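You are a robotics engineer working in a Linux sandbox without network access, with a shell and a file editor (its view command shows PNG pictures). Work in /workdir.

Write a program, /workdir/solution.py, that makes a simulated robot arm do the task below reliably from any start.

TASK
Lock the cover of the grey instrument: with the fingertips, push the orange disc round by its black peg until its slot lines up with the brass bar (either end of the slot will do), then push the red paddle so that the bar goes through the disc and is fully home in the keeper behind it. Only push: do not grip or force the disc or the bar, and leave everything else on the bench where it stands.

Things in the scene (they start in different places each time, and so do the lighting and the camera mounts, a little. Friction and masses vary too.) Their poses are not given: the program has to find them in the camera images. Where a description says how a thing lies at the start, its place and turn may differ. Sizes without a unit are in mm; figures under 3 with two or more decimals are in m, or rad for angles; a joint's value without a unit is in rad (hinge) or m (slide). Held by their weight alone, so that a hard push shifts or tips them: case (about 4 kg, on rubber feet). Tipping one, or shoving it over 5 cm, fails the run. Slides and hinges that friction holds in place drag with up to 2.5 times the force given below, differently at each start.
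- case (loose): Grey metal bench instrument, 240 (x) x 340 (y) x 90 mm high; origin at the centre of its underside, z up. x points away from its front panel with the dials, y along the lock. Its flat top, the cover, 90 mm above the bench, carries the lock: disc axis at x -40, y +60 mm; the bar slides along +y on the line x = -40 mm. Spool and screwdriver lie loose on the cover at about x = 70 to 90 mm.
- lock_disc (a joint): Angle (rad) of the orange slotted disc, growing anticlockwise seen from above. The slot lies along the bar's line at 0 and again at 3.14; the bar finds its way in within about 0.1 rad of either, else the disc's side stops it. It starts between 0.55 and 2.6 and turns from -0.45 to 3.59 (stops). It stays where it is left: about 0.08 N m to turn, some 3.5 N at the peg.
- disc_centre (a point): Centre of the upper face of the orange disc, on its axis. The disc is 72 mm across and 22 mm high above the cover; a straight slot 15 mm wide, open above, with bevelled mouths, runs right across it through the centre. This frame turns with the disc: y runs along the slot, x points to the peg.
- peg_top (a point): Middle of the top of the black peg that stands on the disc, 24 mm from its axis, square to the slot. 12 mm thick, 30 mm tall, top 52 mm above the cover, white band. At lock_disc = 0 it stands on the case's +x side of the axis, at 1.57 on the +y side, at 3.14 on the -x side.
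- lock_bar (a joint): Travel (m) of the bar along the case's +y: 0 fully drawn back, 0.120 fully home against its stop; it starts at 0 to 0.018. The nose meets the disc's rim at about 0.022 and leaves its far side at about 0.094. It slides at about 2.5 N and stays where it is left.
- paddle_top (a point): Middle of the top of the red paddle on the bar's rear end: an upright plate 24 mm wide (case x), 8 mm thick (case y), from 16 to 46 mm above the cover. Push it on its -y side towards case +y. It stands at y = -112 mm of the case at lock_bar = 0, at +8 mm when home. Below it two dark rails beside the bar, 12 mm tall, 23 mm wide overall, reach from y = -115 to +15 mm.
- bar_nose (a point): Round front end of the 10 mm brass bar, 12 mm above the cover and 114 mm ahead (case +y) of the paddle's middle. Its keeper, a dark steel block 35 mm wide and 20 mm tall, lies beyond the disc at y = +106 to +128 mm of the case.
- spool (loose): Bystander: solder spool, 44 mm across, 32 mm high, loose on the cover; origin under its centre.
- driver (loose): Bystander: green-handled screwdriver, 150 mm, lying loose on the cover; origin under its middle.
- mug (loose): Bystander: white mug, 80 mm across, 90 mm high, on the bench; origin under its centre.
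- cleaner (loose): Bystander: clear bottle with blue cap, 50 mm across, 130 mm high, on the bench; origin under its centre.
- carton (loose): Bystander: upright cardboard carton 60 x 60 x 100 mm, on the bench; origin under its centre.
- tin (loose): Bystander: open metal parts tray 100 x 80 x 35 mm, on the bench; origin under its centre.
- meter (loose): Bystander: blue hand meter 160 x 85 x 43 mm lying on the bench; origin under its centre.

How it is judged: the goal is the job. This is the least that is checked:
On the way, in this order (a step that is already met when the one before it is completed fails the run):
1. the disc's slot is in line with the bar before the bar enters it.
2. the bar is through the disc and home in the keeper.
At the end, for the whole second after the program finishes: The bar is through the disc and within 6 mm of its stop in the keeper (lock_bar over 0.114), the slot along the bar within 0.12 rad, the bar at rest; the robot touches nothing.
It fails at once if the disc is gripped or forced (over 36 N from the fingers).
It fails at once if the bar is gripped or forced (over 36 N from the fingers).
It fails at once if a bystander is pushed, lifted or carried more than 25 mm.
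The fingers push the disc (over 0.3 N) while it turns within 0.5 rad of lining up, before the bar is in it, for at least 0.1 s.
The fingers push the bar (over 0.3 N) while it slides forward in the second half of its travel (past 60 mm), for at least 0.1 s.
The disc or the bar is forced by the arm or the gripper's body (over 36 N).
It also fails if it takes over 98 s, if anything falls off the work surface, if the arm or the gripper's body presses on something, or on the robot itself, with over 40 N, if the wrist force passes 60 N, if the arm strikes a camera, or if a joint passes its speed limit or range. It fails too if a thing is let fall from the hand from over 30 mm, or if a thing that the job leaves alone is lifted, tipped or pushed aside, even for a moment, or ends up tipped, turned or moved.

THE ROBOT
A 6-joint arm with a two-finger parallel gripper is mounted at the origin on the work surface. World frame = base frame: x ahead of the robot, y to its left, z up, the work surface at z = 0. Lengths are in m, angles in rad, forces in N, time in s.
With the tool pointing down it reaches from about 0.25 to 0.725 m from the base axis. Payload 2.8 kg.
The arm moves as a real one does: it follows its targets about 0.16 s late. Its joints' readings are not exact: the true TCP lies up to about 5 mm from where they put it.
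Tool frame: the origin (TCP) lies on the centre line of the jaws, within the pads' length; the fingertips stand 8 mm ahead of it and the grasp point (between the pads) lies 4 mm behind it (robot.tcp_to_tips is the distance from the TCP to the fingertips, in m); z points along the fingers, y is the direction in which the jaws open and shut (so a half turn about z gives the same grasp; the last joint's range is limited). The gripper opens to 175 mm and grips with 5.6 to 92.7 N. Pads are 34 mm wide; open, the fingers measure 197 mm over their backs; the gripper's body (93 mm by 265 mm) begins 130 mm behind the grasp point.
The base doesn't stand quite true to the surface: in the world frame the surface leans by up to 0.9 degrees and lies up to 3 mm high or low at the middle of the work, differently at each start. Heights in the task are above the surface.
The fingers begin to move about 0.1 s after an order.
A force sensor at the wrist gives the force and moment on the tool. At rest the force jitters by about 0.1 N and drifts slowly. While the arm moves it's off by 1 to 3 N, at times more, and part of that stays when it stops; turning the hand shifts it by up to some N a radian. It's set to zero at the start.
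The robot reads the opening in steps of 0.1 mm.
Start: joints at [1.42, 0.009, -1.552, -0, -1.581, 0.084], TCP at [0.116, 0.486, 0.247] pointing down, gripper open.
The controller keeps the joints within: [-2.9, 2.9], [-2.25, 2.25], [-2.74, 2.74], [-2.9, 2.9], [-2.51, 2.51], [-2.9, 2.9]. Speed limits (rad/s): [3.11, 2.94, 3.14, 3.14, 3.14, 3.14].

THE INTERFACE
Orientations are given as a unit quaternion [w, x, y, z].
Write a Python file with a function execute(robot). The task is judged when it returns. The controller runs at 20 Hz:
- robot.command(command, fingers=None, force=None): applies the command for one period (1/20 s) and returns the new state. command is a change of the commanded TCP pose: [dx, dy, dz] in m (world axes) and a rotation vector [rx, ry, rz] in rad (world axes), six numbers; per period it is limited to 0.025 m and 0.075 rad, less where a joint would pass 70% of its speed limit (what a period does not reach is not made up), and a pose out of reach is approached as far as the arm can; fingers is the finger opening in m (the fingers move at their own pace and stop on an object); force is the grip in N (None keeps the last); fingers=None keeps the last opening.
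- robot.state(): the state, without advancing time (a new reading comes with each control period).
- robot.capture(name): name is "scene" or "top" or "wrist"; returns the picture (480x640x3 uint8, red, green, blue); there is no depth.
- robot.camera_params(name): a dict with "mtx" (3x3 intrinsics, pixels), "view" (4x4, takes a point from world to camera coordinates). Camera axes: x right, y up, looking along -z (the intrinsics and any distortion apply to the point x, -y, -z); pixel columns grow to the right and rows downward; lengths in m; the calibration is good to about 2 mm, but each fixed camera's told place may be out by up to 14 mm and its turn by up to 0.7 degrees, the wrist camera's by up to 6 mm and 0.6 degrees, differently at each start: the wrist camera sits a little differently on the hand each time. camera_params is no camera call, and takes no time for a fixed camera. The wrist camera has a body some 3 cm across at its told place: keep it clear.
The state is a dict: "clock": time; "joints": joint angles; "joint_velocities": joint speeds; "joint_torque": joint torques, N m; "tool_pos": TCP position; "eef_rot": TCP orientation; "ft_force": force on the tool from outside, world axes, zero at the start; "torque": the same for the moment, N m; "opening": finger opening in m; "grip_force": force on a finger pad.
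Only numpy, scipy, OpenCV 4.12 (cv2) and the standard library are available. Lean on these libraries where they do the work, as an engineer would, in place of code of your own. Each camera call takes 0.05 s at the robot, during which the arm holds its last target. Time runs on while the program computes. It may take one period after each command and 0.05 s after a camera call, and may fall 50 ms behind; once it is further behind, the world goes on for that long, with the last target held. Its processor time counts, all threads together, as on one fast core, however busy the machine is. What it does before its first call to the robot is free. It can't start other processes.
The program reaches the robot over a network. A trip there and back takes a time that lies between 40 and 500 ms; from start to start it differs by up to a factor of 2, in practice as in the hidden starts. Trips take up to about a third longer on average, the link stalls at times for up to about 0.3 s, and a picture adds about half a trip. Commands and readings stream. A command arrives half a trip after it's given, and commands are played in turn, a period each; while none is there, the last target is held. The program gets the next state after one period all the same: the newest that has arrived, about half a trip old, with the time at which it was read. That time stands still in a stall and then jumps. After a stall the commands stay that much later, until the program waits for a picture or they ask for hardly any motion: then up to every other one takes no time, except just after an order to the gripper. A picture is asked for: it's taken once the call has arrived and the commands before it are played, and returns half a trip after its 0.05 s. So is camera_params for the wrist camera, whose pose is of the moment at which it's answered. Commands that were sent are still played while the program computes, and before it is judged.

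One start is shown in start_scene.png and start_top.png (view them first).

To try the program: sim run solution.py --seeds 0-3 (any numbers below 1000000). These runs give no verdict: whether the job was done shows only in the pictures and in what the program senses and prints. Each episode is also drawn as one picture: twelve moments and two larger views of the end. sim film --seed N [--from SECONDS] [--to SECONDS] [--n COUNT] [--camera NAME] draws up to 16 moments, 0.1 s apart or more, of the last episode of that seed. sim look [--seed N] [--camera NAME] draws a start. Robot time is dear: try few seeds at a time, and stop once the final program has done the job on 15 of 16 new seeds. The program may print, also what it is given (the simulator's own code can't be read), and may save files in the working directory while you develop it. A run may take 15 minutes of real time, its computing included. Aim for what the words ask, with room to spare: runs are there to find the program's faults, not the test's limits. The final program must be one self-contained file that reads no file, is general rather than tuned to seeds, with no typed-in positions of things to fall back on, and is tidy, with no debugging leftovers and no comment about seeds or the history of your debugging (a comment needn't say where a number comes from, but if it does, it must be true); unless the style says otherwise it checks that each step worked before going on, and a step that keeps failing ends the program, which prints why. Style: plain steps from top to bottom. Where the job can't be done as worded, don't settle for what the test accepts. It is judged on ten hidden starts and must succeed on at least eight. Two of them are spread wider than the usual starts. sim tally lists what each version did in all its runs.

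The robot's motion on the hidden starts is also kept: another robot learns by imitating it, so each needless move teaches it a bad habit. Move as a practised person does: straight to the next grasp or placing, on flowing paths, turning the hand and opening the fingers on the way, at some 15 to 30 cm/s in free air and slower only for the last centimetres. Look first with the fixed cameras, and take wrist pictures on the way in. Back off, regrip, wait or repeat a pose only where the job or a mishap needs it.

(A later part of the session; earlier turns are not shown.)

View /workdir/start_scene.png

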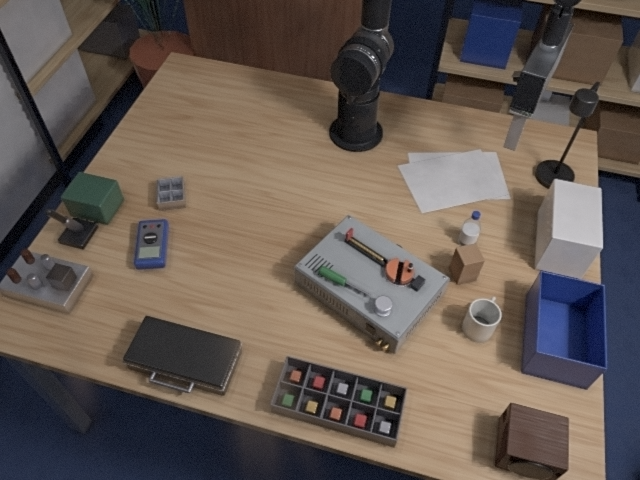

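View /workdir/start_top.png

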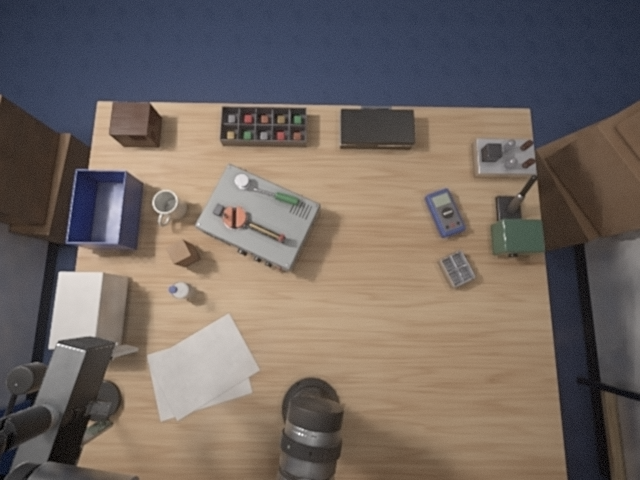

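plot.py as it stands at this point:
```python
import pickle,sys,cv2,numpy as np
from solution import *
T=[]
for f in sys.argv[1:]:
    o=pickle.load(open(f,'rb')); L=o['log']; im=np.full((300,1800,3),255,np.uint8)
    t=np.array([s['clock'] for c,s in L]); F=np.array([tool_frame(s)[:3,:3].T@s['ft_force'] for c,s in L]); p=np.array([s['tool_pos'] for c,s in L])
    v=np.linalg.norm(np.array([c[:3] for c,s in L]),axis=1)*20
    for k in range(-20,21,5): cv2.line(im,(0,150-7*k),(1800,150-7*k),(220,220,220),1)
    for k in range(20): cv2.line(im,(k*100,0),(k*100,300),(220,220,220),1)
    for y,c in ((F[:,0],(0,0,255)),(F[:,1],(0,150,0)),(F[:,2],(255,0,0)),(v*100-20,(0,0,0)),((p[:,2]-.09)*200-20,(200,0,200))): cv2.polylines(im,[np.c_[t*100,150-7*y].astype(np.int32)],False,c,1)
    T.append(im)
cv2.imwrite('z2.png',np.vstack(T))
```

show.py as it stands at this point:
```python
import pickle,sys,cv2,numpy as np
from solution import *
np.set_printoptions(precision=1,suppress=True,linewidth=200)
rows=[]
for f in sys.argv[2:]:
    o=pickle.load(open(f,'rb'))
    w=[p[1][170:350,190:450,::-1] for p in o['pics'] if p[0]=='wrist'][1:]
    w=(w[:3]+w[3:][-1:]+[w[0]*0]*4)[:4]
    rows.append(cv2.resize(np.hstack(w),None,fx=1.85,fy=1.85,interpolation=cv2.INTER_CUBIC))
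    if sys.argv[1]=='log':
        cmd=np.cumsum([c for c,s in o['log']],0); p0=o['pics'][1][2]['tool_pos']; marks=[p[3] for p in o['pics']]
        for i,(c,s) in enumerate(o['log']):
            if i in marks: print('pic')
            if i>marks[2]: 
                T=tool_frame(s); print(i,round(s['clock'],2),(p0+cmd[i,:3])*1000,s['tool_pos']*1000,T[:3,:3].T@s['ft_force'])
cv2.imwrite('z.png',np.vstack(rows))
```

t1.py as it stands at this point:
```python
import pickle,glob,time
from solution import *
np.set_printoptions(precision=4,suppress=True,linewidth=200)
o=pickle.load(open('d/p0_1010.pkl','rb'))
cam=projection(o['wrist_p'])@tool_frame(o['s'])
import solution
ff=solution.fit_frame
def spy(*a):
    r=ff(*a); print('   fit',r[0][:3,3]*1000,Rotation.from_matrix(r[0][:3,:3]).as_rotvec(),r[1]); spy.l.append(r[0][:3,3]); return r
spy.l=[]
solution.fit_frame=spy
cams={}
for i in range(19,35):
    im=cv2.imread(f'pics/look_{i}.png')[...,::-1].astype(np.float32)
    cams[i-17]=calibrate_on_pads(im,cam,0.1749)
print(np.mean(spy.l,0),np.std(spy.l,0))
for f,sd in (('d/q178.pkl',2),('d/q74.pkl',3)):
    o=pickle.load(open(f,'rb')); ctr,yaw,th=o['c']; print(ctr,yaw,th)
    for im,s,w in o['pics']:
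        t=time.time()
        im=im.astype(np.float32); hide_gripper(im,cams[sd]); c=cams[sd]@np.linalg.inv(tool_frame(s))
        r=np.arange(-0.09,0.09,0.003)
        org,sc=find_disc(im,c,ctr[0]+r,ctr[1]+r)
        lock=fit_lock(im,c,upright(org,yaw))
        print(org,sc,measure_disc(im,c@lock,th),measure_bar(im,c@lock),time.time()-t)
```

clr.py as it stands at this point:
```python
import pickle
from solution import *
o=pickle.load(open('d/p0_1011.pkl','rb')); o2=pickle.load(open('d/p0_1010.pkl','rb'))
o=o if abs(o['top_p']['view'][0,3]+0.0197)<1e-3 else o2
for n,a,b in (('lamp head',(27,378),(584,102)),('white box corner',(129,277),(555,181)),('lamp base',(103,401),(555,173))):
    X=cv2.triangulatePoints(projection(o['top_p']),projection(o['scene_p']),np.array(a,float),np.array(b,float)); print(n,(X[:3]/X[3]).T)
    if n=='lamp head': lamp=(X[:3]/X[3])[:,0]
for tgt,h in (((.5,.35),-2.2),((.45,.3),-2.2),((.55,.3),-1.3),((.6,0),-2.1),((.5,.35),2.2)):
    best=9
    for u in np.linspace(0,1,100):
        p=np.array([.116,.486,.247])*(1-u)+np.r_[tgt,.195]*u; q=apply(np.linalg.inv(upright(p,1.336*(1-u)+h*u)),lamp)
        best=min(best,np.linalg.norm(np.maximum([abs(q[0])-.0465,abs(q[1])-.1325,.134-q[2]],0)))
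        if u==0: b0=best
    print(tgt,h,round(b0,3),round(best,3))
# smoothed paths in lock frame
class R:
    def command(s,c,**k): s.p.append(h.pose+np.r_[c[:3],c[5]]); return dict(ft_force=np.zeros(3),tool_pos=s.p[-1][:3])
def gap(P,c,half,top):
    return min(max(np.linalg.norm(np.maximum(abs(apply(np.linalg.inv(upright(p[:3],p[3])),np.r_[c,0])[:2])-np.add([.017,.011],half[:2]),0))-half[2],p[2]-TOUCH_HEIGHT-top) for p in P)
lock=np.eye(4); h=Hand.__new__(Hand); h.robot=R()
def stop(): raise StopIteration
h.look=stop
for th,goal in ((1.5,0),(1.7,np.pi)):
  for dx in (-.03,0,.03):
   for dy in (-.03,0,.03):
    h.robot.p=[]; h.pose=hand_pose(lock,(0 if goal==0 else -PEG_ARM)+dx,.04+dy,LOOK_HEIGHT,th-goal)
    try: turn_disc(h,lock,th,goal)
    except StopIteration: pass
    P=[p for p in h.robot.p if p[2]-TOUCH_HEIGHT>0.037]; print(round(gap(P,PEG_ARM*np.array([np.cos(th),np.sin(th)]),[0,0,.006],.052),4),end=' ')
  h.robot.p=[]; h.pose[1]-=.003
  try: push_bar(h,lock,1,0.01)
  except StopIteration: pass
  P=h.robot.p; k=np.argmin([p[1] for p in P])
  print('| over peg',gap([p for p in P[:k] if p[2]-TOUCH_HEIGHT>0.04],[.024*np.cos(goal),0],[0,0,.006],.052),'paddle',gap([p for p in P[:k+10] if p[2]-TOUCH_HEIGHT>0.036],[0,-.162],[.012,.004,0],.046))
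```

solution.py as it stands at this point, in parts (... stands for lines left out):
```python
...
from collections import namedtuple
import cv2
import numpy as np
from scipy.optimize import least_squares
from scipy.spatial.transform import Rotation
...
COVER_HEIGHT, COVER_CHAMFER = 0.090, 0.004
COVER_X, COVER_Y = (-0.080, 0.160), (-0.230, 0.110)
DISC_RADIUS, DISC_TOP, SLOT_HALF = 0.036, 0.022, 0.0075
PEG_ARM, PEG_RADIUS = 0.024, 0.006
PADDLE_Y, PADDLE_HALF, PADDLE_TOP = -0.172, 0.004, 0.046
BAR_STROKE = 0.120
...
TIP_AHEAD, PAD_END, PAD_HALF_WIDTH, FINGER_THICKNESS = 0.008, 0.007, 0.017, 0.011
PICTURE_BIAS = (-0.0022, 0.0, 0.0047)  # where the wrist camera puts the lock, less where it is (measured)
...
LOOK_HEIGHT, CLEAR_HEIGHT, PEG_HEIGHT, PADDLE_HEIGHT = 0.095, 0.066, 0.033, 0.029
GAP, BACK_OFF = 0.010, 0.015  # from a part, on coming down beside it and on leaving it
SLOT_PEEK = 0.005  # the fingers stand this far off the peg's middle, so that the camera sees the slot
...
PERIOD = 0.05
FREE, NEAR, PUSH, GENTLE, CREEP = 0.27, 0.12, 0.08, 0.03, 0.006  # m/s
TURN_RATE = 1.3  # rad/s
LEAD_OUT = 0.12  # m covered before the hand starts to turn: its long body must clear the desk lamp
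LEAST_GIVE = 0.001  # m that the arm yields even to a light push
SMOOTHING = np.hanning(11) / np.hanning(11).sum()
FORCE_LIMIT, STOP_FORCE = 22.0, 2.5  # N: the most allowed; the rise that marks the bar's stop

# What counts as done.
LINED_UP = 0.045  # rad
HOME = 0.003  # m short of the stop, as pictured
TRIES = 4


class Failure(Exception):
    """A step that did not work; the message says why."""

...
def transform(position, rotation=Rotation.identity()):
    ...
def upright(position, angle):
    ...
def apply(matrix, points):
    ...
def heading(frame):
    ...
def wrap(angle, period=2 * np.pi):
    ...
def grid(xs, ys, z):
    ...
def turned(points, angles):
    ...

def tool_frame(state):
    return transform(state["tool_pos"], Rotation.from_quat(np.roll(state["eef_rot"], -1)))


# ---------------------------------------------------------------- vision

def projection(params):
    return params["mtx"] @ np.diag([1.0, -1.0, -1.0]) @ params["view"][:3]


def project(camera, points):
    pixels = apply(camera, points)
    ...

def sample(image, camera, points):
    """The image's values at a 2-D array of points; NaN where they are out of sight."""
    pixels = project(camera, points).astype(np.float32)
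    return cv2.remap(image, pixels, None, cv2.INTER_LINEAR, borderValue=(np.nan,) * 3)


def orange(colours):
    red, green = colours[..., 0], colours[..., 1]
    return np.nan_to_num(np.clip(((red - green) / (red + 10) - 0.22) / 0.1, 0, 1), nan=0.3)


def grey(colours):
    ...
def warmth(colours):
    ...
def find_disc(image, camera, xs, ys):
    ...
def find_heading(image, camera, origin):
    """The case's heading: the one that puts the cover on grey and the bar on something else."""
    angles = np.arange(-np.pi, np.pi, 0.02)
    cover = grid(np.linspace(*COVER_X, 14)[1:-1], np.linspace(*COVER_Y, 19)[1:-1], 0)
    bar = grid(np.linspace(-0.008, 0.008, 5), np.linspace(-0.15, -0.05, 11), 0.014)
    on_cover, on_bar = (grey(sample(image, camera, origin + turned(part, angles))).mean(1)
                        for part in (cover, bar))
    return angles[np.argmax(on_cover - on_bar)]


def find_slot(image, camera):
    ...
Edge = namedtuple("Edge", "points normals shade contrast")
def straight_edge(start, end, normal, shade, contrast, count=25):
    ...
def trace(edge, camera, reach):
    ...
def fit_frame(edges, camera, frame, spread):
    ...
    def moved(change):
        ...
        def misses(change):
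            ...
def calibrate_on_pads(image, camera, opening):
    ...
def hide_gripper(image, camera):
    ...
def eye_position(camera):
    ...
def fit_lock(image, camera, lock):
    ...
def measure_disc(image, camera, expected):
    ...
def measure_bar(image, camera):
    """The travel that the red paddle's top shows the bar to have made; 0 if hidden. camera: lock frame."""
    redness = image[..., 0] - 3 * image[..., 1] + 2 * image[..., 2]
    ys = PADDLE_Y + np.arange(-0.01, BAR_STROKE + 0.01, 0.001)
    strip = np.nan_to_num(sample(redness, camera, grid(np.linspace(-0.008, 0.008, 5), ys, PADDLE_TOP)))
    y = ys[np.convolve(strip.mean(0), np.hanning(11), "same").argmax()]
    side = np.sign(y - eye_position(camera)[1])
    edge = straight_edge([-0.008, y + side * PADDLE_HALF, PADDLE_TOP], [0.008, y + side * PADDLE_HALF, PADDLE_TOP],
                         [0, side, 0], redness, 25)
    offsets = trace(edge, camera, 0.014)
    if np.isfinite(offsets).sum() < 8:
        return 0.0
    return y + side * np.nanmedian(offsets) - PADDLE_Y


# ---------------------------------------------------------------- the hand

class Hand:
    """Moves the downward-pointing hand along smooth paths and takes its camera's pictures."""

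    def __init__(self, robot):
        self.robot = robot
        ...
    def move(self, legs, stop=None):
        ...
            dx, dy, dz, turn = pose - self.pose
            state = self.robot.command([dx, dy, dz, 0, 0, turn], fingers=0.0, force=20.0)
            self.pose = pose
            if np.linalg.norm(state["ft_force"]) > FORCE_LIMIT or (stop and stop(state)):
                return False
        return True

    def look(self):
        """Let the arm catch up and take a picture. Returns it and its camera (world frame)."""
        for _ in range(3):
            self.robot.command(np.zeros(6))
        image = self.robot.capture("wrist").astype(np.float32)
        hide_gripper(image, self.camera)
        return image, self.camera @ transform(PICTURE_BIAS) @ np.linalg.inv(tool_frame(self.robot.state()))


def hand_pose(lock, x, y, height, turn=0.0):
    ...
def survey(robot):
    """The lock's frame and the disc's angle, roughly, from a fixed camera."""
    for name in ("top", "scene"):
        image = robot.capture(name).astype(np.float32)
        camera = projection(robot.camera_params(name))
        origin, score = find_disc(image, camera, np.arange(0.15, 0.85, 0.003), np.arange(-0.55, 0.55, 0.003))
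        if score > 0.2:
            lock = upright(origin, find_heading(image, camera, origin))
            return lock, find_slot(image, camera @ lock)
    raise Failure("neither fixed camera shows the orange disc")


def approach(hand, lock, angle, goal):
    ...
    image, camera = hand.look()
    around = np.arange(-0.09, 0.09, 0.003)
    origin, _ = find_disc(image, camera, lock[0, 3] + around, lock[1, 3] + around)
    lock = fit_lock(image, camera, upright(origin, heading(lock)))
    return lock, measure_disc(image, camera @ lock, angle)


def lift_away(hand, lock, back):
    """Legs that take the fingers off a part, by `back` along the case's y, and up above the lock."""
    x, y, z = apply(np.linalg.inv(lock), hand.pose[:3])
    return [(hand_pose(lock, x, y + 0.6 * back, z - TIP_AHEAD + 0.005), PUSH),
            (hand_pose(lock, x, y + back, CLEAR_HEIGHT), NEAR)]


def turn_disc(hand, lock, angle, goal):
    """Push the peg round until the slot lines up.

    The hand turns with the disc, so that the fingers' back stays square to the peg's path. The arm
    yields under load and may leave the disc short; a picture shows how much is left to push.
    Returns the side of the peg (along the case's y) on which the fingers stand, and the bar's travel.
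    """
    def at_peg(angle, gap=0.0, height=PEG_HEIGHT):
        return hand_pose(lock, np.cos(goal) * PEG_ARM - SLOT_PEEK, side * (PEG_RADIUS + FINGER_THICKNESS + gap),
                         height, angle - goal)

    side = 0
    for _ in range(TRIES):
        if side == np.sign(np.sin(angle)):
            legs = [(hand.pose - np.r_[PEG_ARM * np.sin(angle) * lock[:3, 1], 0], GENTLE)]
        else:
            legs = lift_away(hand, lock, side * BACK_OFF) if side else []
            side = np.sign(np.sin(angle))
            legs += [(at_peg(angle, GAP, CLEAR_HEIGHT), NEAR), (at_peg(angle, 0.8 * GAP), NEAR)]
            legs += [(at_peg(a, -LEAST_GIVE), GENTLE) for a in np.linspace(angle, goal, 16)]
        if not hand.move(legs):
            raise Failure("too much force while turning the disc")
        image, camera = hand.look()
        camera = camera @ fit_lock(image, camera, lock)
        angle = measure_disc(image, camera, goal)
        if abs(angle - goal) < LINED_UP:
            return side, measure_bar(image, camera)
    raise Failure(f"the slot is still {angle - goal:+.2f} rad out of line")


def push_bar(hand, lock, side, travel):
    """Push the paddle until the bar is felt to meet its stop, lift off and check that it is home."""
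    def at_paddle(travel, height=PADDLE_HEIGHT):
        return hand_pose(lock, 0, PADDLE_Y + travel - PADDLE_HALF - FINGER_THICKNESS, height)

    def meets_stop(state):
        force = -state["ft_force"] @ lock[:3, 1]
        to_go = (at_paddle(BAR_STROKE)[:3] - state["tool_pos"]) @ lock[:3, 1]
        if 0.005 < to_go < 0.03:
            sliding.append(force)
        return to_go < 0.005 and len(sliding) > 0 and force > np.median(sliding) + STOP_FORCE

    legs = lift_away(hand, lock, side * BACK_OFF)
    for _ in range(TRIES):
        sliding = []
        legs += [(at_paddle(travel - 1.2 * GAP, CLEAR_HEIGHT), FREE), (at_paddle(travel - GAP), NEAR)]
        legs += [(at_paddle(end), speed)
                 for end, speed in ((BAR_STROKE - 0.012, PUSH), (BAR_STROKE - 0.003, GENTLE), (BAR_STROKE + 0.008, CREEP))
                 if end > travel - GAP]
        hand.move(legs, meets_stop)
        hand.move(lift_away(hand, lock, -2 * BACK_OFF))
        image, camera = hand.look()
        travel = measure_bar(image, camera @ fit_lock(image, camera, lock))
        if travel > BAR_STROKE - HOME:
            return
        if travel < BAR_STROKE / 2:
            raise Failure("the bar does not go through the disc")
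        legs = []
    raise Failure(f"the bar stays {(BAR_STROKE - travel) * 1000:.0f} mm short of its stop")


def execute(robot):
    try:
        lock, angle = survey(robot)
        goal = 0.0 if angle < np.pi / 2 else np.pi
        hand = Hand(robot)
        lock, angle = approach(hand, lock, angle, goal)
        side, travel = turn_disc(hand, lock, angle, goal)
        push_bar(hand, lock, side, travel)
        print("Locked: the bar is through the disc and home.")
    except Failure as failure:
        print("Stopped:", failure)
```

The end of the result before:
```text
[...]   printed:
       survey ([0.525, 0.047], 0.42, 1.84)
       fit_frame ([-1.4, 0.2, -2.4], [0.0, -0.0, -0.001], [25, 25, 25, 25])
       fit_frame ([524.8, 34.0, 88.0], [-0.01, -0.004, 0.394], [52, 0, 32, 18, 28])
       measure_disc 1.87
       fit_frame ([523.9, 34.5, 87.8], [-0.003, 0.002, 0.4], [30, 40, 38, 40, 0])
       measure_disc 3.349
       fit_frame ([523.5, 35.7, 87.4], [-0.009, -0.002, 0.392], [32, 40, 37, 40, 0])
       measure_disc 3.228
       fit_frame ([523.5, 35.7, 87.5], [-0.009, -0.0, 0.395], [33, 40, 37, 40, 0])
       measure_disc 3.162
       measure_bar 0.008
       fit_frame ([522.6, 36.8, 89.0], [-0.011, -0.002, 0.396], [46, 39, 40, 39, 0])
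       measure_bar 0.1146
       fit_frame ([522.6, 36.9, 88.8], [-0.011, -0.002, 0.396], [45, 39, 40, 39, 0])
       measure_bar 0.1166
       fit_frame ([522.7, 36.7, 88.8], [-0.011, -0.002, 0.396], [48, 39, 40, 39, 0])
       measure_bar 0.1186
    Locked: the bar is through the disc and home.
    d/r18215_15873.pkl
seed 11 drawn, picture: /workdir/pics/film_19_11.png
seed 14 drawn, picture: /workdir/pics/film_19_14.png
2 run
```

```bash
cd /workdir; F="d/r18205_15872.pkl d/r18215_15873.pkl"; python plot.py $F; python show.py no $F; python - <<'E'
import pickle,numpy as np
from solution import *
o=pickle.load(open('d/r18215_15873.pkl','rb')); m=[p[3] for p in o['pics']]; print(m); L=o['log']
cmd=np.cumsum([c for c,s in L],0)+np.r_[o['pics'][1][2]['tool_pos'],0,0,0]; lock=upright([.5248,.034,.088],.394); I=np.linalg.inv(lock)
for i in range(m[-3],m[-2]): print(i,round(apply(I,cmd[i,:3])[1]*1000+187,1),(apply(I,L[i][1]['tool_pos'])[1:]*1000+[187,-8]).round(1),round(-L[i][1]['ft_force']@lock[:3,1],1))
E
```

View /workdir/z.png

```text
[0, 0, 56, 116, 162, 176, 268, 321, 379]
268 87.9 [88.5 67.4] -0.4
269 88.2 [88.5 67.5] -0.4
270 89.1 [88.5 67.5] -0.5
271 91.1 [88.5 67.5] -0.5
272 93.8 [88.5 67.5] -0.4
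273 97.0 [88.4 67.6] -0.5
274 100.0 [88.4 67.5] -0.5
275 102.3 [88.3 67.5] -0.6
276 103.8 [88.3 67.6] -0.5
277 104.6 [88.3 67.5] -0.6
278 105.4 [88.3 67.6] -0.6
279 106.4 [88.8 67.1] 0.7
280 107.8 [90.5 66.1] 0.5
281 109.3 [92.7 64.5] 0.5
282 111.0 [96.7 61. ] 0.1
283 112.6 [99.6 57.6] -1.2
284 114.0 [101.2  54.8] -1.4
285 115.3 [103.4  49.4] -1.6
286 116.4 [105.   44.2] -0.6
287 117.2 [106.2  40.4] -1.1
288 117.8 [107.3  37.2] -0.4
289 118.2 [108.6  34.7] -0.3
290 118.6 [110.1  32.7] 0.1
291 118.9 [111.8  31.1] -0.0
292 119.2 [113.4  29.9] -0.2
293 119.5 [114.3  29.4] -0.5
294 119.8 [116.   29.3] -0.6
295 120.1 [116.9  29.5] -0.6
296 120.4 [117.6  29.8] 1.3
297 120.7 [117.7  29.9] 4.2
298 120.7 [117.7  29.9] 5.4
299 120.6 [117.9  29.9] 5.2
300 120.2 [118.2  29.9] 5.2
301 119.4 [118.4  29.9] 5.2
302 117.9 [118.8  29.9] 5.0
303 115.6 [119.1  29.9] 5.4
304 112.6 [119.4  29.9] 5.2
305 109.4 [119.6  29.9] 5.1
306 106.1 [119.8  29.9] 5.2
307 103.1 [119.8  29.9] 5.2
308 100.4 [119.8  29.9] 5.2
309 98.1 [119.8  29.9] 5.2
310 96.1 [119.7  30. ] 1.9
311 94.3 [118.4  31.2] -1.1
312 93.0 [116.2  32.9] -1.4
313 92.0 [114.3  34.1] 0.1
314 91.4 [109.8  36.6] 0.6
315 91.1 [106.4  39. ] 0.2
316 91.1 [103.2  42.1] -0.1
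317 91.0 [100.3  46.1] 0.6
318 91.0 [97.8 50.5] 0.2
319 91.0 [95.7 55.1] -0.1
320 91.0 [94.2 58.7] -0.0
```

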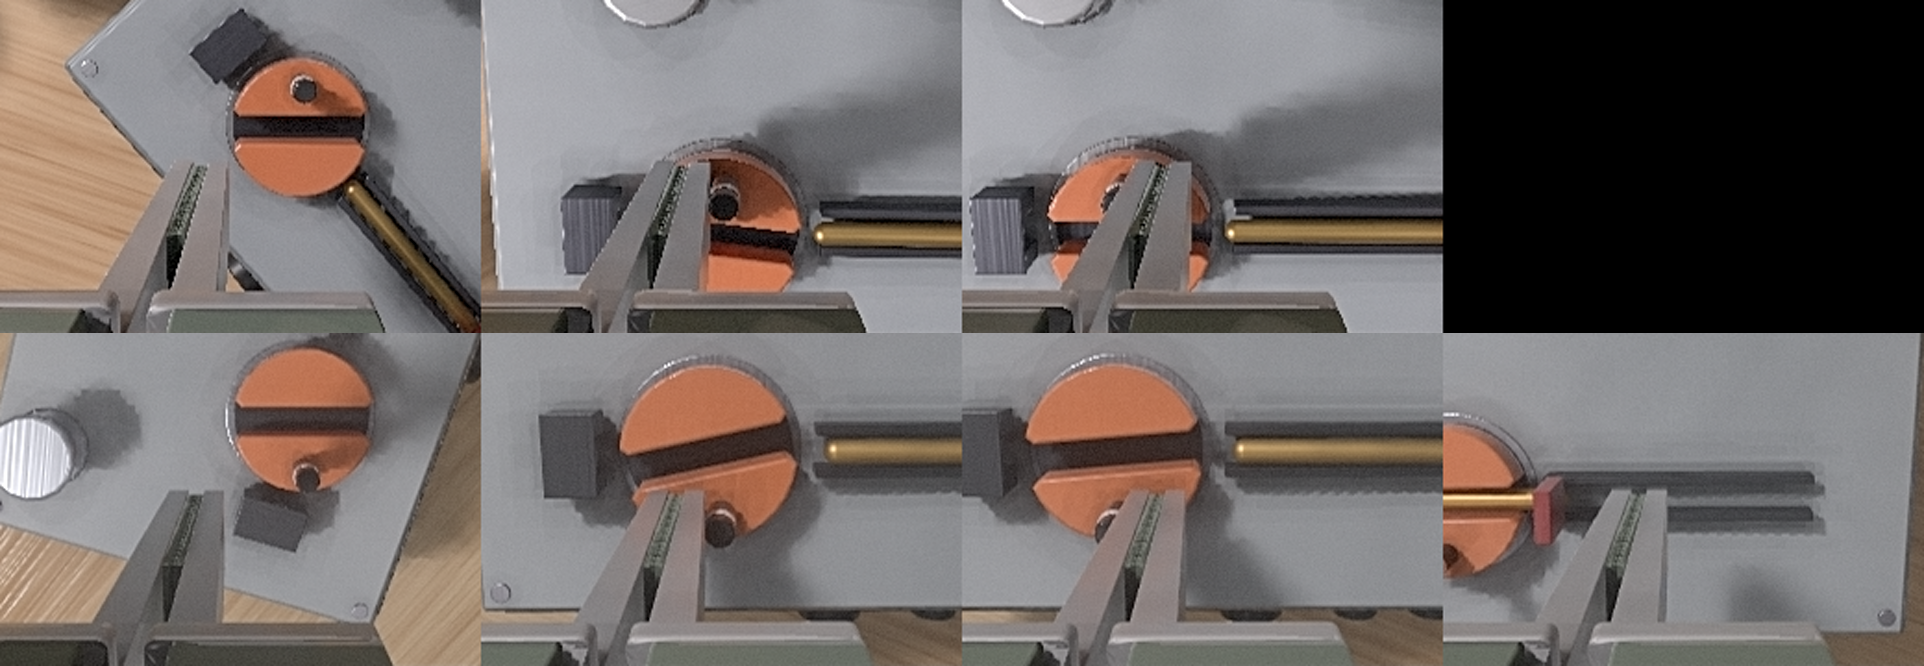

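```bash
cd /workdir; python - <<'E'
s=open('solution.py').read()
s=s[:s.index("def turn_disc")]+'''def turn_disc(hand, lock, angle, goal):
    """Push the peg round until the slot lines up. Returns the bar's travel in the last picture.

    For either goal the peg ends up moving towards the case's -y. The hand turns with the disc, so
    that the fingers' back stays square to the peg's path. The arm yields under load and may leave
    the disc short; a picture shows how much is left to push.
    """
    def at_peg(angle, gap, height=PEG_HEIGHT, side=1):
        return hand_pose(lock, np.cos(goal) * PEG_ARM - SLOT_PEEK, side * (PEG_RADIUS + FINGER_THICKNESS + gap),
                         height, angle - goal)

    def sweep(start, end, lead, side=1):
        return ([(at_peg(start, GAP, CLEAR_HEIGHT, side), NEAR), (at_peg(start, 0.8 * GAP, side=side), NEAR)]
                + [(at_peg(a, -lead, side=side), GENTLE) for a in np.linspace(start, end, 16)])

    lead = LEAST_GIVE
    legs = sweep(angle, goal, lead)
    for _ in range(TRIES):
        if not hand.move(legs):
            raise Failure("too much force while turning the disc")
        image, camera = hand.look()
        camera = camera @ fit_lock(image, camera, lock)
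        angle = measure_disc(image, camera, goal)
        if -OVERSHOOT < np.sin(angle) < LINED_UP:
            return measure_bar(image, camera)
        lead += PEG_ARM * np.sin(angle)
        if np.sin(angle) > 0:
            legs = [(at_peg(goal, -lead), GENTLE)]
        else:  # Too far: push it back past the line and come again, as the slot is seen only from this side.
            short = goal + 0.3 * np.cos(goal)
            legs = lift_away(lock, hand.pose, BACK_OFF) + sweep(angle, short, 0.0, side=-1)
            legs += lift_away(lock, legs[-1][0], -BACK_OFF) + sweep(short, goal, lead)
    raise Failure(f"the slot is still {angle - goal:+.2f} rad out of line")


def push_bar(hand, lock, travel):
    """Push the paddle until the bar is felt to meet its stop, lift off and check that it is home."""
    def at_paddle(travel, height=PADDLE_HEIGHT):
        return hand_pose(lock, 0, PADDLE_Y + travel - PADDLE_HALF - FINGER_THICKNESS, height)

    def meets_stop(state):
        force = -state["ft_force"] @ lock[:3, 1]
        to_go = (at_paddle(BAR_STROKE)[:3] - state["tool_pos"]) @ lock[:3, 1]
        if 0.005 < to_go < min(0.03, BAR_STROKE - travel - GAP):
            sliding_forces.append(force)
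        return to_go < 0.005 and len(sliding_forces) > 0 and force > np.median(sliding_forces) + STOP_FORCE

    sliding_forces = []
    stroke = ((BAR_STROKE - 0.012, PUSH), (BAR_STROKE - 0.003, GENTLE), (BAR_STROKE + 0.008, CREEP))
    legs = lift_away(lock, hand.pose, BACK_OFF)
    for _ in range(TRIES):
        legs += [(at_paddle(travel - 1.2 * GAP, CLEAR_HEIGHT), FREE), (at_paddle(travel - GAP), NEAR)]
        legs += [(at_paddle(end), speed) for end, speed in stroke if end > travel - GAP]
        hand.move(legs, meets_stop)
        hand.move(lift_away(lock, hand.pose, -2 * BACK_OFF))
        image, camera = hand.look()
        travel = measure_bar(image, camera @ fit_lock(image, camera, lock))
        if travel > BAR_STROKE - HOME:
            return
        if travel < BAR_STROKE / 2:
            raise Failure("the bar is not seen to have gone through the disc")
        legs = []
    raise Failure(f"the bar stays {(BAR_STROKE - travel) * 1000:.0f} mm short of its stop")


def execute(robot):
    try:
        lock, angle = survey(robot)
        goal = 0.0 if angle < np.pi / 2 else np.pi
        hand = Hand(robot)
        lock, angle = approach(hand, lock, angle, goal)
        travel = turn_disc(hand, lock, angle, goal)
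        push_bar(hand, lock, travel)
        print("Locked: the bar is through the disc and home.")
    except Failure as failure:
        print("Stopped:", failure)
'''
def rep(a,b):
    global s
    assert a in s,a
    s=s.replace(a,b)
rep("def lift_away(hand, lock, back):","def lift_away(lock, pose, back):")
rep("apply(np.linalg.inv(lock), hand.pose[:3])","apply(np.linalg.inv(lock), pose[:3])")
rep("LINED_UP = 0.045  # rad","LINED_UP, OVERSHOOT = 0.045, 0.06  # rad short of the bar's line, and past it")
rep("HOME = 0.003 ","HOME = 0.0025 ")
open('solution.py','w').write(s)
t=s.replace("legs = sweep(angle, goal, lead)","lead=0.007; legs = sweep(angle, goal, lead)").replace("(at_paddle(end), speed) for","(at_paddle(end if _ else min(end,0.117)), speed) for")
open('dev.py','w').write(t+open('tail.py').read())
E
sim run dev.py --seeds 11
```

```text
seed 11: ran (22.87 s)
  peaks (forces smoothed over 0.04 s; joint_speed as a share of its limit): {'wrist_N': 20.34, 'joint_speed': 0.4}
  printed:
       survey ([0.51, 0.167], -0.52, 0.86)
       fit_frame ([-3.9, 2.1, 1.3], [-0.001, 0.0, 0.002], [25, 25, 25, 25])
       fit_frame ([524.7, 167.5, 86.8], [-0.014, 0.004, -0.517], [52, 3, 40, 40, 8])
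       measure_disc 0.856
       fit_frame ([523.7, 167.8, 85.0], [-0.021, 0.006, -0.523], [4, 32, 40, 33, 0])
       measure_disc -0.122
       fit_frame ([523.6, 167.6, 85.4], [-0.018, 0.005, -0.522], [5, 32, 40, 34, 0])
       measure_disc -0.029
       measure_bar 0.0156
       fit_frame ([523.1, 169.3, 84.1], [-0.027, 0.007, -0.517], [61, 39, 40, 40, 0])
       measure_bar 0.1142
       fit_frame ([523.1, 169.2, 84.1], [-0.026, 0.007, -0.516], [61, 39, 40, 40, 0])
       measure_bar 0.1184
    Locked: the bar is through the disc and home.
    d/r18281_17961.pkl
seed 11 drawn, picture: /workdir/pics/film_20_11.png
1 run
```

```bash
cd /workdir; python plot.py d/r18281_17961.pkl d/r18134_12126.pkl d/r18136_12129.pkl d/r18138_12128.pkl; sed -n 1,50p solution.py
```

View /workdir/z2.png

```text
"""Lock the instrument's cover: push the disc round by its peg, then push the bar home.

Both pushes are made with the flat back of the shut fingers, the hand pointing down.
The lock frame is the case's frame moved to where the disc's axis meets the cover.
A hand pose is [x, y, z, heading] of the TCP in the world; heading is that of the tool's x axis.
"""
from collections import namedtuple

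import cv2
import numpy as np
from scipy.optimize import least_squares
from scipy.spatial.transform import Rotation

# The lock (m, lock frame).
COVER_HEIGHT, COVER_CHAMFER = 0.090, 0.004
COVER_X, COVER_Y = (-0.080, 0.160), (-0.230, 0.110)
DISC_RADIUS, DISC_TOP, SLOT_HALF = 0.036, 0.022, 0.0075
PEG_ARM, PEG_RADIUS = 0.024, 0.006
PADDLE_Y, PADDLE_HALF, PADDLE_TOP = -0.172, 0.004, 0.046
BAR_STROKE = 0.120

# The hand (m, tool frame).
TIP_AHEAD, PAD_END, PAD_HALF_WIDTH, FINGER_THICKNESS = 0.008, 0.007, 0.017, 0.011
PICTURE_BIAS = (-0.0022, 0.0, 0.0047)  # where the wrist camera puts the lock, less where it is (measured)

# Heights of the fingertips above the cover (m).
LOOK_HEIGHT, CLEAR_HEIGHT, PEG_HEIGHT, PADDLE_HEIGHT = 0.095, 0.066, 0.033, 0.029
GAP, BACK_OFF = 0.010, 0.015  # from a part, on coming down beside it and on leaving it
SLOT_PEEK = 0.005  # the fingers stand this far off the peg's middle, so that the camera sees the slot

# Motion.
PERIOD = 0.05
FREE, NEAR, PUSH, GENTLE, CREEP = 0.27, 0.12, 0.08, 0.03, 0.006  # m/s
TURN_RATE = 1.3  # rad/s
LEAD_OUT = 0.12  # m covered before the hand starts to turn: its long body must clear the desk lamp
LEAST_GIVE = 0.001  # m that the arm yields even to a light push
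SMOOTHING = np.hanning(11) / np.hanning(11).sum()
FORCE_LIMIT, STOP_FORCE = 22.0, 2.5  # N: the most allowed; the rise that marks the bar's stop

# What counts as done.
LINED_UP, OVERSHOOT = 0.045, 0.06  # rad short of the bar's line, and past it
HOME = 0.0025  # m short of the stop, as pictured
TRIES = 4


class Failure(Exception):
    """A step that did not work; the message says why."""


# ---------------------------------------------------------------- geometry
```

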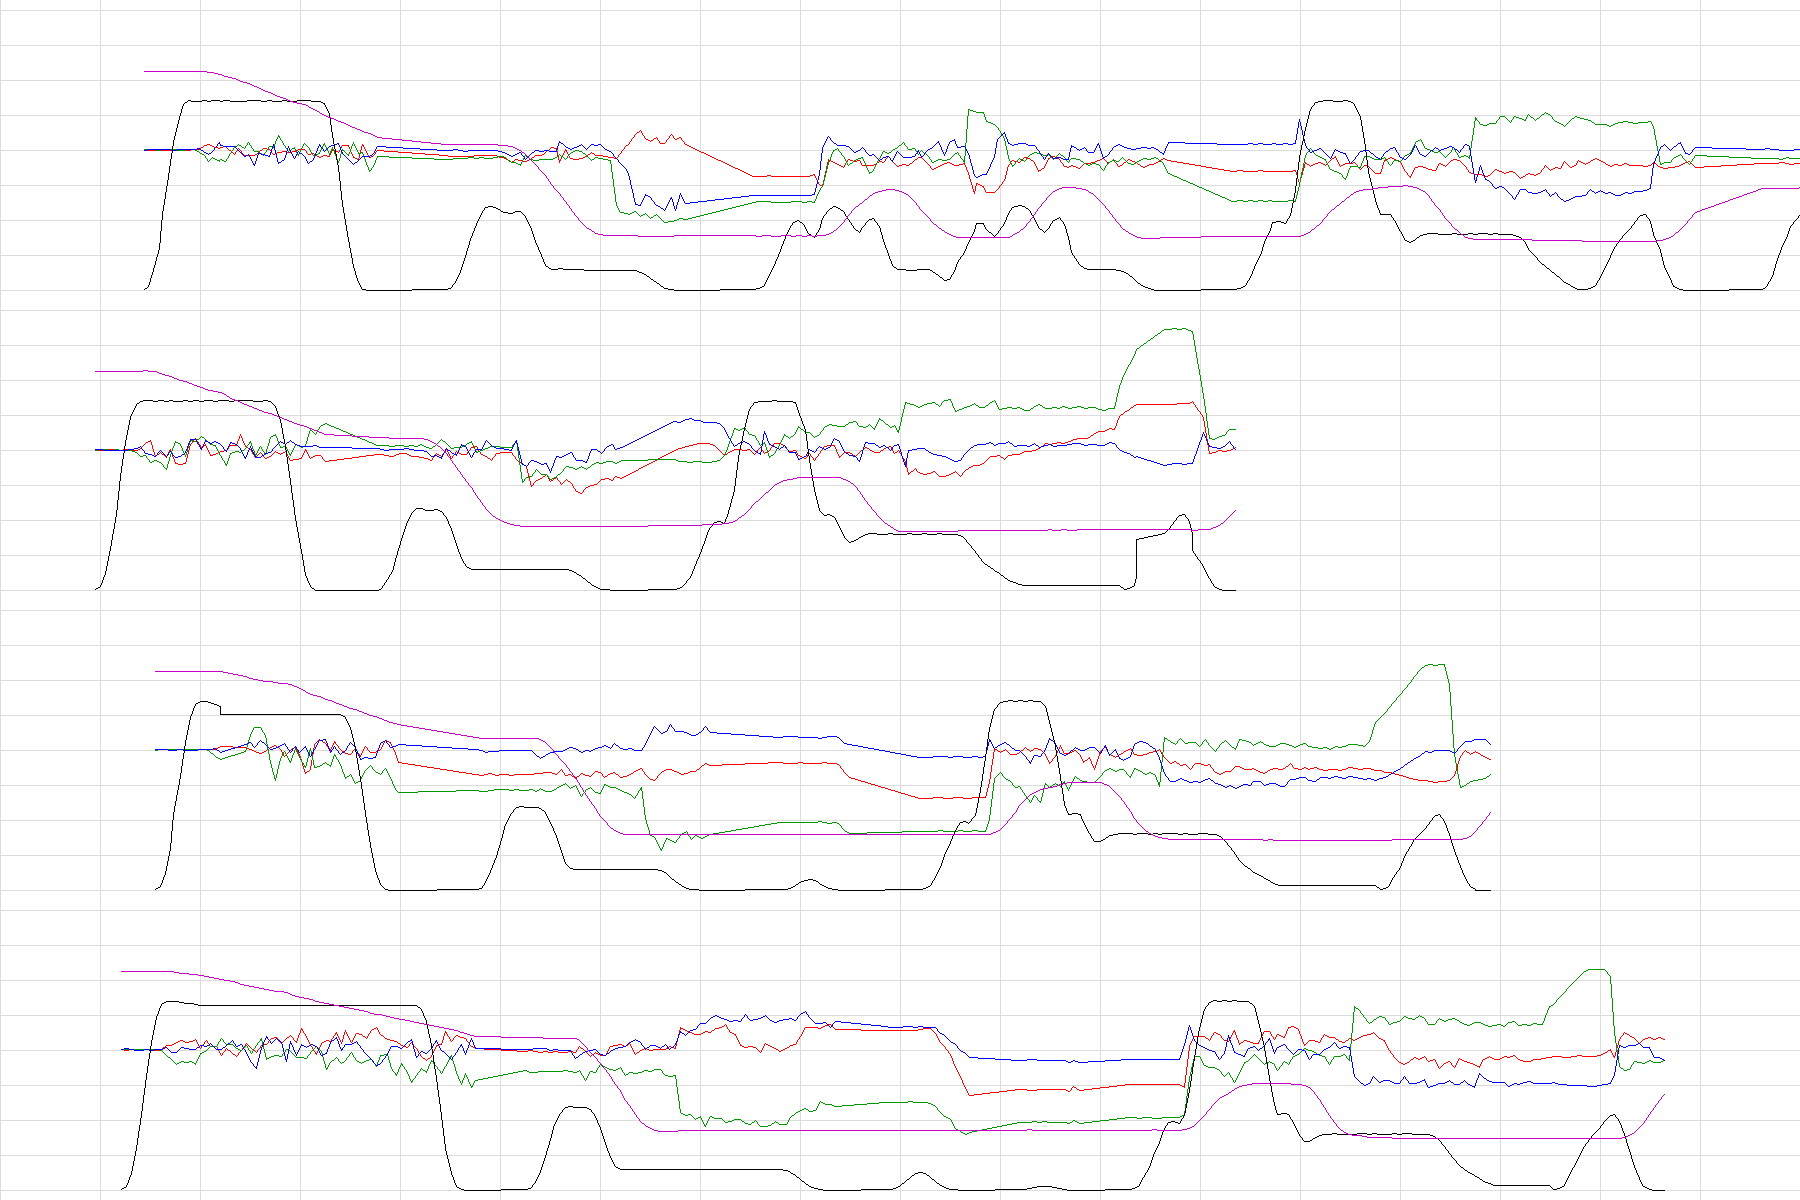

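```bash
cd /workdir; python - <<'E'
s=open('solution.py').read()
def rep(a,b):
    global s
    assert a in s,a
    s=s.replace(a,b)
rep("= 22.0, 2.5","= 26.0, 2.5")
rep('''            return measure_bar(image, camera)
''','''            print(f"The slot is lined up to {angle - goal:+.3f} rad.")
            return measure_bar(image, camera)
''')
rep('''HOME:
            return
''','''HOME:
            print(f"The bar is home: its travel is pictured at {travel * 1000:.1f} mm.")
            return
''')
rep('print("Locked: the bar is through the disc and home.")','print("The cover is locked.")')
open('solution.py','w').write(s)
E
cat > stress.py <<'E'
import pickle,glob
from solution import *
rng=np.random.default_rng(0)
def run(o,g):
    P=o['pics']
    class R:
        i=-1
        def capture(s,n):
            assert n==P[s.i+1][0],'fallback'
            s.i+=1; return np.clip(P[s.i][1]*np.array(g)+rng.normal(0,2,(480,640,3)),0,255).astype(np.uint8)
        def camera_params(s,n): return o['par'][n]
        def state(s): return P[s.i][2]
        def command(s,*a,**k): return P[s.i][2]
    r=R(); lock,a=survey(r); goal=0. if a<np.pi/2 else np.pi; h=Hand(r); lock,a=approach(h,lock,a,goal)
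    im,c=h.look(); c=c@fit_lock(im,c,lock); a2=measure_disc(im,c,goal); b=measure_bar(im,c)
    r.i=len(P)-2; im,c=h.look(); b2=measure_bar(im,c@fit_lock(im,c,lock))
    return np.r_[lock[:3,3]*1000,a,a2,b*1000,b2*1000]
O=[o for o in (pickle.load(open(f,'rb')) for f in sorted(glob.glob('d/r*'))) if len(o['pics'])>=5]
base=[run(o,[1,1,1]) for o in O]
for g in ([.5]*3,[1.35]*3,[1.1,1,.88],[.9,1,1.12],[1.15,1,.8]):
    d=[];bad=[]
    for o,b in zip(O,base):
        try: d.append(abs(run(o,g)-b))
        except (Failure,AssertionError) as e: bad.append(str(e))
    print(g,np.max(d,0).round(3) if d else None,bad)
for f in ('d/p0_1010.pkl','d/p0_1011.pkl'):
    o=pickle.load(open(f,'rb'))
    for n in ('top','scene'):
        im=o[n].astype(np.float32); c=projection(o[n+'_p']); org,sc=find_disc(im,c,np.arange(.15,.85,.003),np.arange(-.55,.55,.003)); l=upright(org,find_heading(im,c,org)); print(n,org,sc,heading(l),find_slot(im,c@l))
E
python stress.py
```

```text
[0.5, 0.5, 0.5] [9.200e-01 2.129e+00 1.676e+00 1.400e-02 6.000e-03 1.540e+01 1.184e+02] ["the wrist camera does not show the disc and the cover's edges clearly", "the wrist camera does not show the disc and the cover's edges clearly", "the wrist camera does not show the disc and the cover's edges clearly", "the wrist camera does not show the disc and the cover's edges clearly", "the wrist camera does not show the disc and the cover's edges clearly"]
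[1.35, 1.35, 1.35] [0.281 0.707 1.429 0.017 0.017 8.    1.8  ] []
[1.1, 1, 0.88] [0.352 0.486 1.827 0.005 0.015 1.    1.   ] ['fallback', 'fallback', 'fallback', 'fallback']
[0.9, 1, 1.12] None ['fallback', 'fallback', 'fallback', "the wrist camera does not show the disc and the cover's edges clearly", "the wrist camera does not show the disc and the cover's edges clearly", 'fallback', 'fallback', "the wrist camera does not show the disc and the cover's edges clearly", 'fallback', "the wrist camera does not show the disc and the cover's edges clearly", 'fallback', "the wrist camera does not show the disc and the cover's edges clearly"]
[1.15, 1, 0.8] None ['fallback', 'fallback', 'fallback', 'fallback', 'fallback', 'fallback', 'fallback', 'fallback', 'fallback', 'fallback', 'fallback', 'fallback']
top [0.579 0.173 0.09 ] 0.4420936 0.5184073464102101 1.16
scene [0.612 0.158 0.09 ] 0.63104963 0.4584073464102101 1.22
top [ 0.603 -0.022  0.09 ] 0.52872247 -0.5415926535897908 2.22
scene [ 0.579 -0.019  0.09 ] 0.33806768 -0.5815926535897908 2.24
```

```bash
cd /workdir; python - <<'E'
import pickle
from solution import *
o=pickle.load(open('d/p0_1010.pkl','rb')); c=projection(o['top_p'])
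g=grid(np.arange(.15,.85,.02),np.arange(-.55,.55,.02),0)
W=np.array([np.nanmedian(sample(cv2.imread(f'pics/look_{i}.png')[...,::-1].astype(np.float32),c,g),(0,1)) for i in range(3,19)]); print(W.mean(0),W.std(0),(W[:,0]/W[:,2]).round(2))
print(np.nanmedian(sample(o['scene'].astype(np.float32),projection(o['scene_p']),g),(0,1)))
s=open('solution.py').read()
def rep(a,b):
    global s
    assert a in s,a
    s=s.replace(a,b)
rep('''def orange(''','''def balance(image, camera, points, colour):
    """Even out the lighting: scale the image so that most of the points have this colour."""
    return image * (np.float32(colour) / np.nanmedian(sample(image, camera, points), axis=(0, 1)))


def orange(''')
rep('''    for name in ("top", "scene"):
        image = robot.capture(name).astype(np.float32)
        camera = projection(robot.camera_params(name))
        origin, score = find_disc(image, camera, np.arange(0.15, 0.85, 0.003), np.arange(-0.55, 0.55, 0.003))
''','''    xs, ys = np.arange(0.15, 0.85, 0.003), np.arange(-0.55, 0.55, 0.003)
    for name in ("top", "scene"):
        camera = projection(robot.camera_params(name))
        image = balance(robot.capture(name).astype(np.float32), camera, grid(xs[::6], ys[::6], 0), BENCH_COLOUR)
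        origin, score = find_disc(image, camera, xs, ys)
''')
rep('''    def look(self):
        """Let the arm catch up and take a picture. Returns it and its camera (world frame)."""''','''    def look(self, lock):
        """Let the arm catch up and take a picture of the lock. Returns it and its camera (world frame)."""''')
rep('''        return image, self.camera @ transform(PICTURE_BIAS) @ np.linalg.inv(tool_frame(self.robot.state()))
''','''        camera = self.camera @ transform(PICTURE_BIAS) @ np.linalg.inv(tool_frame(self.robot.state()))
        return balance(image, camera @ lock, COVER_POINTS, COVER_COLOUR), camera
''')
s=s.replace("hand.look()","hand.look(lock)")
rep('''    cover = grid(np.linspace(*COVER_X, 14)[1:-1], np.linspace(*COVER_Y, 19)[1:-1], 0)
''','')
rep("for part in (cover, bar))","for part in (COVER_POINTS, bar))")
rep('''def projection(''','''BENCH_COLOUR, COVER_COLOUR = (188, 155, 124), (150, 150, 152)
COVER_POINTS = grid(np.linspace(*COVER_X, 14)[1:-1], np.linspace(*COVER_Y, 19)[1:-1], 0)


def projection(''')
open('solution.py','w').write(s)
E
sed -i 's/h.look()/h.look(lock)/g' stress.py; python stress.py
```

```text
[166.81702 142.55707 118.29285] [10.624032   8.722167   7.2707644] [1.47 1.4  1.41 1.38 1.38 1.42 1.43 1.45 1.43 1.47 1.39 1.42 1.39 1.38
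 1.39 1.38]
[161.11914 138.56445 113.1875 ]
[0.5, 0.5, 0.5] [0.112 0.378 0.649 0.008 0.019 1.2   0.8  ] []
[1.35, 1.35, 1.35] [0.213 0.729 1.676 0.011 0.021 8.    1.4  ] []
[1.1, 1, 0.88] [0.128 0.123 0.786 0.005 0.011 0.6   0.8  ] []
[0.9, 1, 1.12] [0.329 0.161 1.636 0.006 0.014 0.6   0.6  ] []
[1.15, 1, 0.8] [0.169 0.178 0.385 0.009 0.008 0.6   0.8  ] []
top [0.579 0.173 0.09 ] 0.4420936 0.5184073464102101 1.16
scene [0.612 0.158 0.09 ] 0.63104963 0.4584073464102101 1.22
top [ 0.603 -0.022  0.09 ] 0.52872247 -0.5415926535897908 2.22
scene [ 0.579 -0.019  0.09 ] 0.33806768 -0.5815926535897908 2.24
```

```bash
cd /workdir; sed -i 's/(188, 155, 124)/(170, 143, 118)/' solution.py; cat > st2.py <<'E'
exec(open('stress.py').read().split("base=")[0])
import solution as S
mb=measure_bar; T=[]
def measure_bar(im,c):
    r=mb(im,c); g=grid(np.arange(.02,-.02,-.0004),np.arange(.025,-.025,-.0004)+PADDLE_Y+r,PADDLE_TOP)
    a=np.nan_to_num(sample(im,c,g)); red=np.clip(a[...,0]-3*a[...,1]+2*a[...,2]+60,0,255)
    t=np.vstack([a[...,::-1].clip(0,255),np.dstack([red]*3)]).astype(np.uint8); t[::4,52]=t[::4,72]=(0,255,0); T.append(t); return r
for g in (1,1.35):
    print([run(o,[g]*3)[5].round(1).item() for o in O])
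n=2*len(O); cv2.imwrite('z.png',np.vstack([np.hstack(T[0:n:2]),np.hstack(T[n::2]),np.hstack(T[1:n:2])]))
E
python st2.py
```

View /workdir/z.png

```text
[12.0, 6.8, 10.4, 6.0, 5.8, 14.2, 5.6, 15.4, 1.0, 14.8, 9.0, 14.8]
[12.0, 6.0, 10.6, 5.6, 5.4, 22.4, 5.6, 15.6, 1.2, 15.2, 8.8, 15.2]
```

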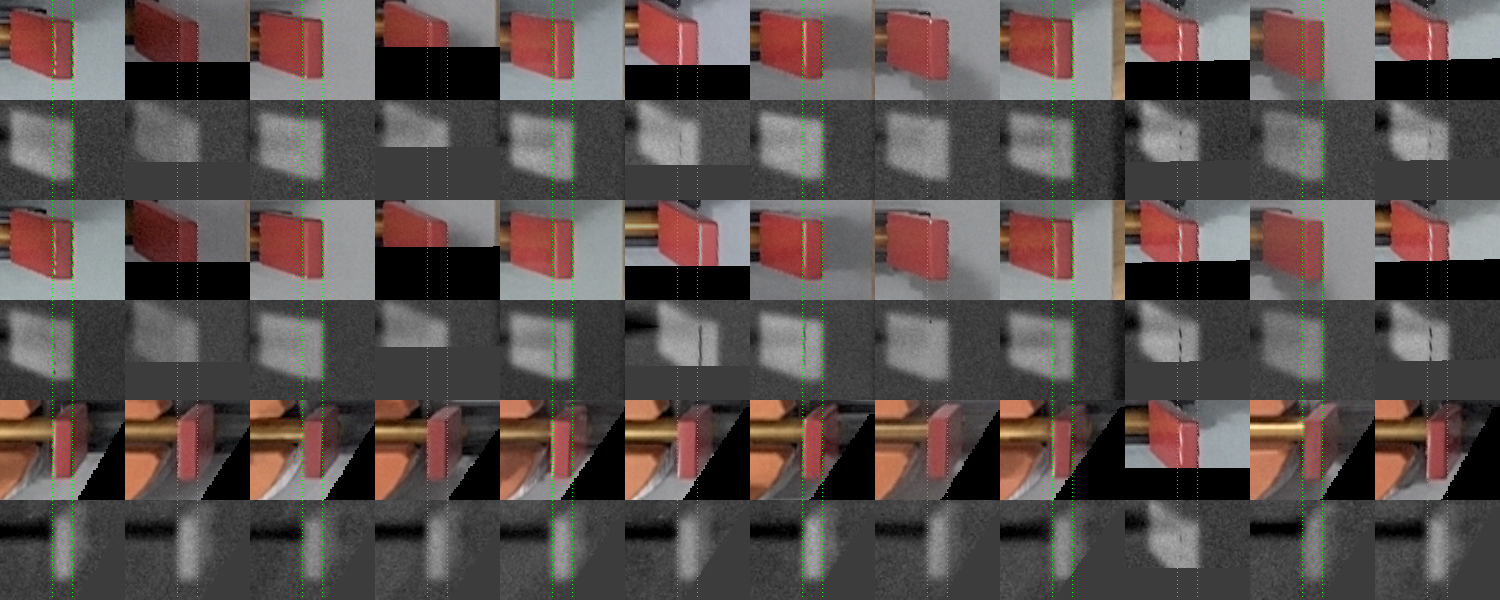

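```bash
cd /workdir; python - <<'E'
s=open('solution.py').read()
a=s.index("    y = ys[np.convolve(strip"); b=s.index("# ---------------------------------------------------------------- the hand")
s=s[:a]+'''    profile = np.convolve(strip.mean(0), np.ones(5), "same")
    reddest = ys[profile.argmax()]
    red = ys[(profile >= profile.max() / 2) & (abs(ys - reddest) < 0.03)]

    # The paddle's near face shows red too; its outline on the far side is the top's edge.
    side = np.sign(reddest - eye_position(camera)[1])
    y = red[-1] if side > 0 else red[0]
    edge = straight_edge([-0.008, y, PADDLE_TOP], [0.008, y, PADDLE_TOP], [0, side, 0], redness, 15)
    offsets = trace(edge, camera, 0.004)
    if np.isfinite(offsets).sum() < 8:
        return 0.0
    return y + side * (np.nanmedian(offsets) - PADDLE_HALF) - PADDLE_Y


'''+s[b:]
s=s.replace("(profile >= profile.max() / 2)","(profile >= min(profile.max() / 2, profile.max()))") if 0 else s
s=s.replace("profile = np.convolve(strip.mean(0), np.ones(5), \"same\")","profile = np.convolve(strip.mean(0), np.ones(5), \"same\").clip(0)")
open('solution.py','w').write(s)
E
python st2.py; python stress.py | head -5; sim run solution.py --seeds 100-103
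```

```text
[12.0, 6.8, 10.4, 6.0, 5.8, 14.2, 5.6, 15.4, 1.0, 14.8, 9.0, 14.8]
[12.0, 6.0, 10.6, 5.6, 5.4, 14.6, 5.6, 15.6, 1.2, 15.0, 8.8, 15.0]
[0.5, 0.5, 0.5] [0.23  0.322 0.628 0.008 0.017 1.    0.8  ] []
[1.35, 1.35, 1.35] [0.184 0.729 1.676 0.011 0.021 0.4   1.4  ] []
[1.1, 1, 0.88] [0.269 0.185 0.994 0.006 0.009 0.6   0.8  ] []
[0.9, 1, 1.12] [0.377 0.161 1.612 0.005 0.019 0.4   0.6  ] []
[1.15, 1, 0.8] [0.219 0.21  0.486 0.009 0.008 0.6   0.8  ] []
seed 100: ran (15.88 s, 0.2 s of it while the program computed)
  peaks (forces smoothed over 0.04 s; joint_speed as a share of its limit): {'wrist_N': 17.77, 'joint_speed': 0.29}
  printed:
    The slot is lined up to -0.025 rad.
    The bar is home: its travel is pictured at 118.4 mm.
    The cover is locked.
seed 101: ran (16.55 s, 0.11 s of it while the program computed)
  peaks (forces smoothed over 0.04 s; joint_speed as a share of its limit): {'wrist_N': 18.19, 'joint_speed': 0.38}
  printed:
    The slot is lined up to +0.008 rad.
    The bar is home: its travel is pictured at 118.4 mm.
    The cover is locked.
seed 102: ran (17.22 s, 0.26 s of it while the program computed)
  peaks (forces smoothed over 0.04 s; joint_speed as a share of its limit): {'wrist_N': 17.22, 'joint_speed': 0.3}
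  printed:
    The slot is lined up to +0.001 rad.
    The bar is home: its travel is pictured at 117.8 mm.
    The cover is locked.
seed 103: ran (15.14 s, 0.13 s of it while the program computed)
  peaks (forces smoothed over 0.04 s; joint_speed as a share of its limit): {'wrist_N': 17.39, 'joint_speed': 0.3}
  printed:
    The slot is lined up to +0.027 rad.
    The bar is home: its travel is pictured at 118.4 mm.
    The cover is locked.
seed 100 drawn, picture: /workdir/pics/film_24_100.png
seed 101 drawn, picture: /workdir/pics/film_24_101.png
seed 102 drawn, picture: /workdir/pics/film_24_102.png
seed 103 drawn, picture: /workdir/pics/film_24_103.png
4 run
```

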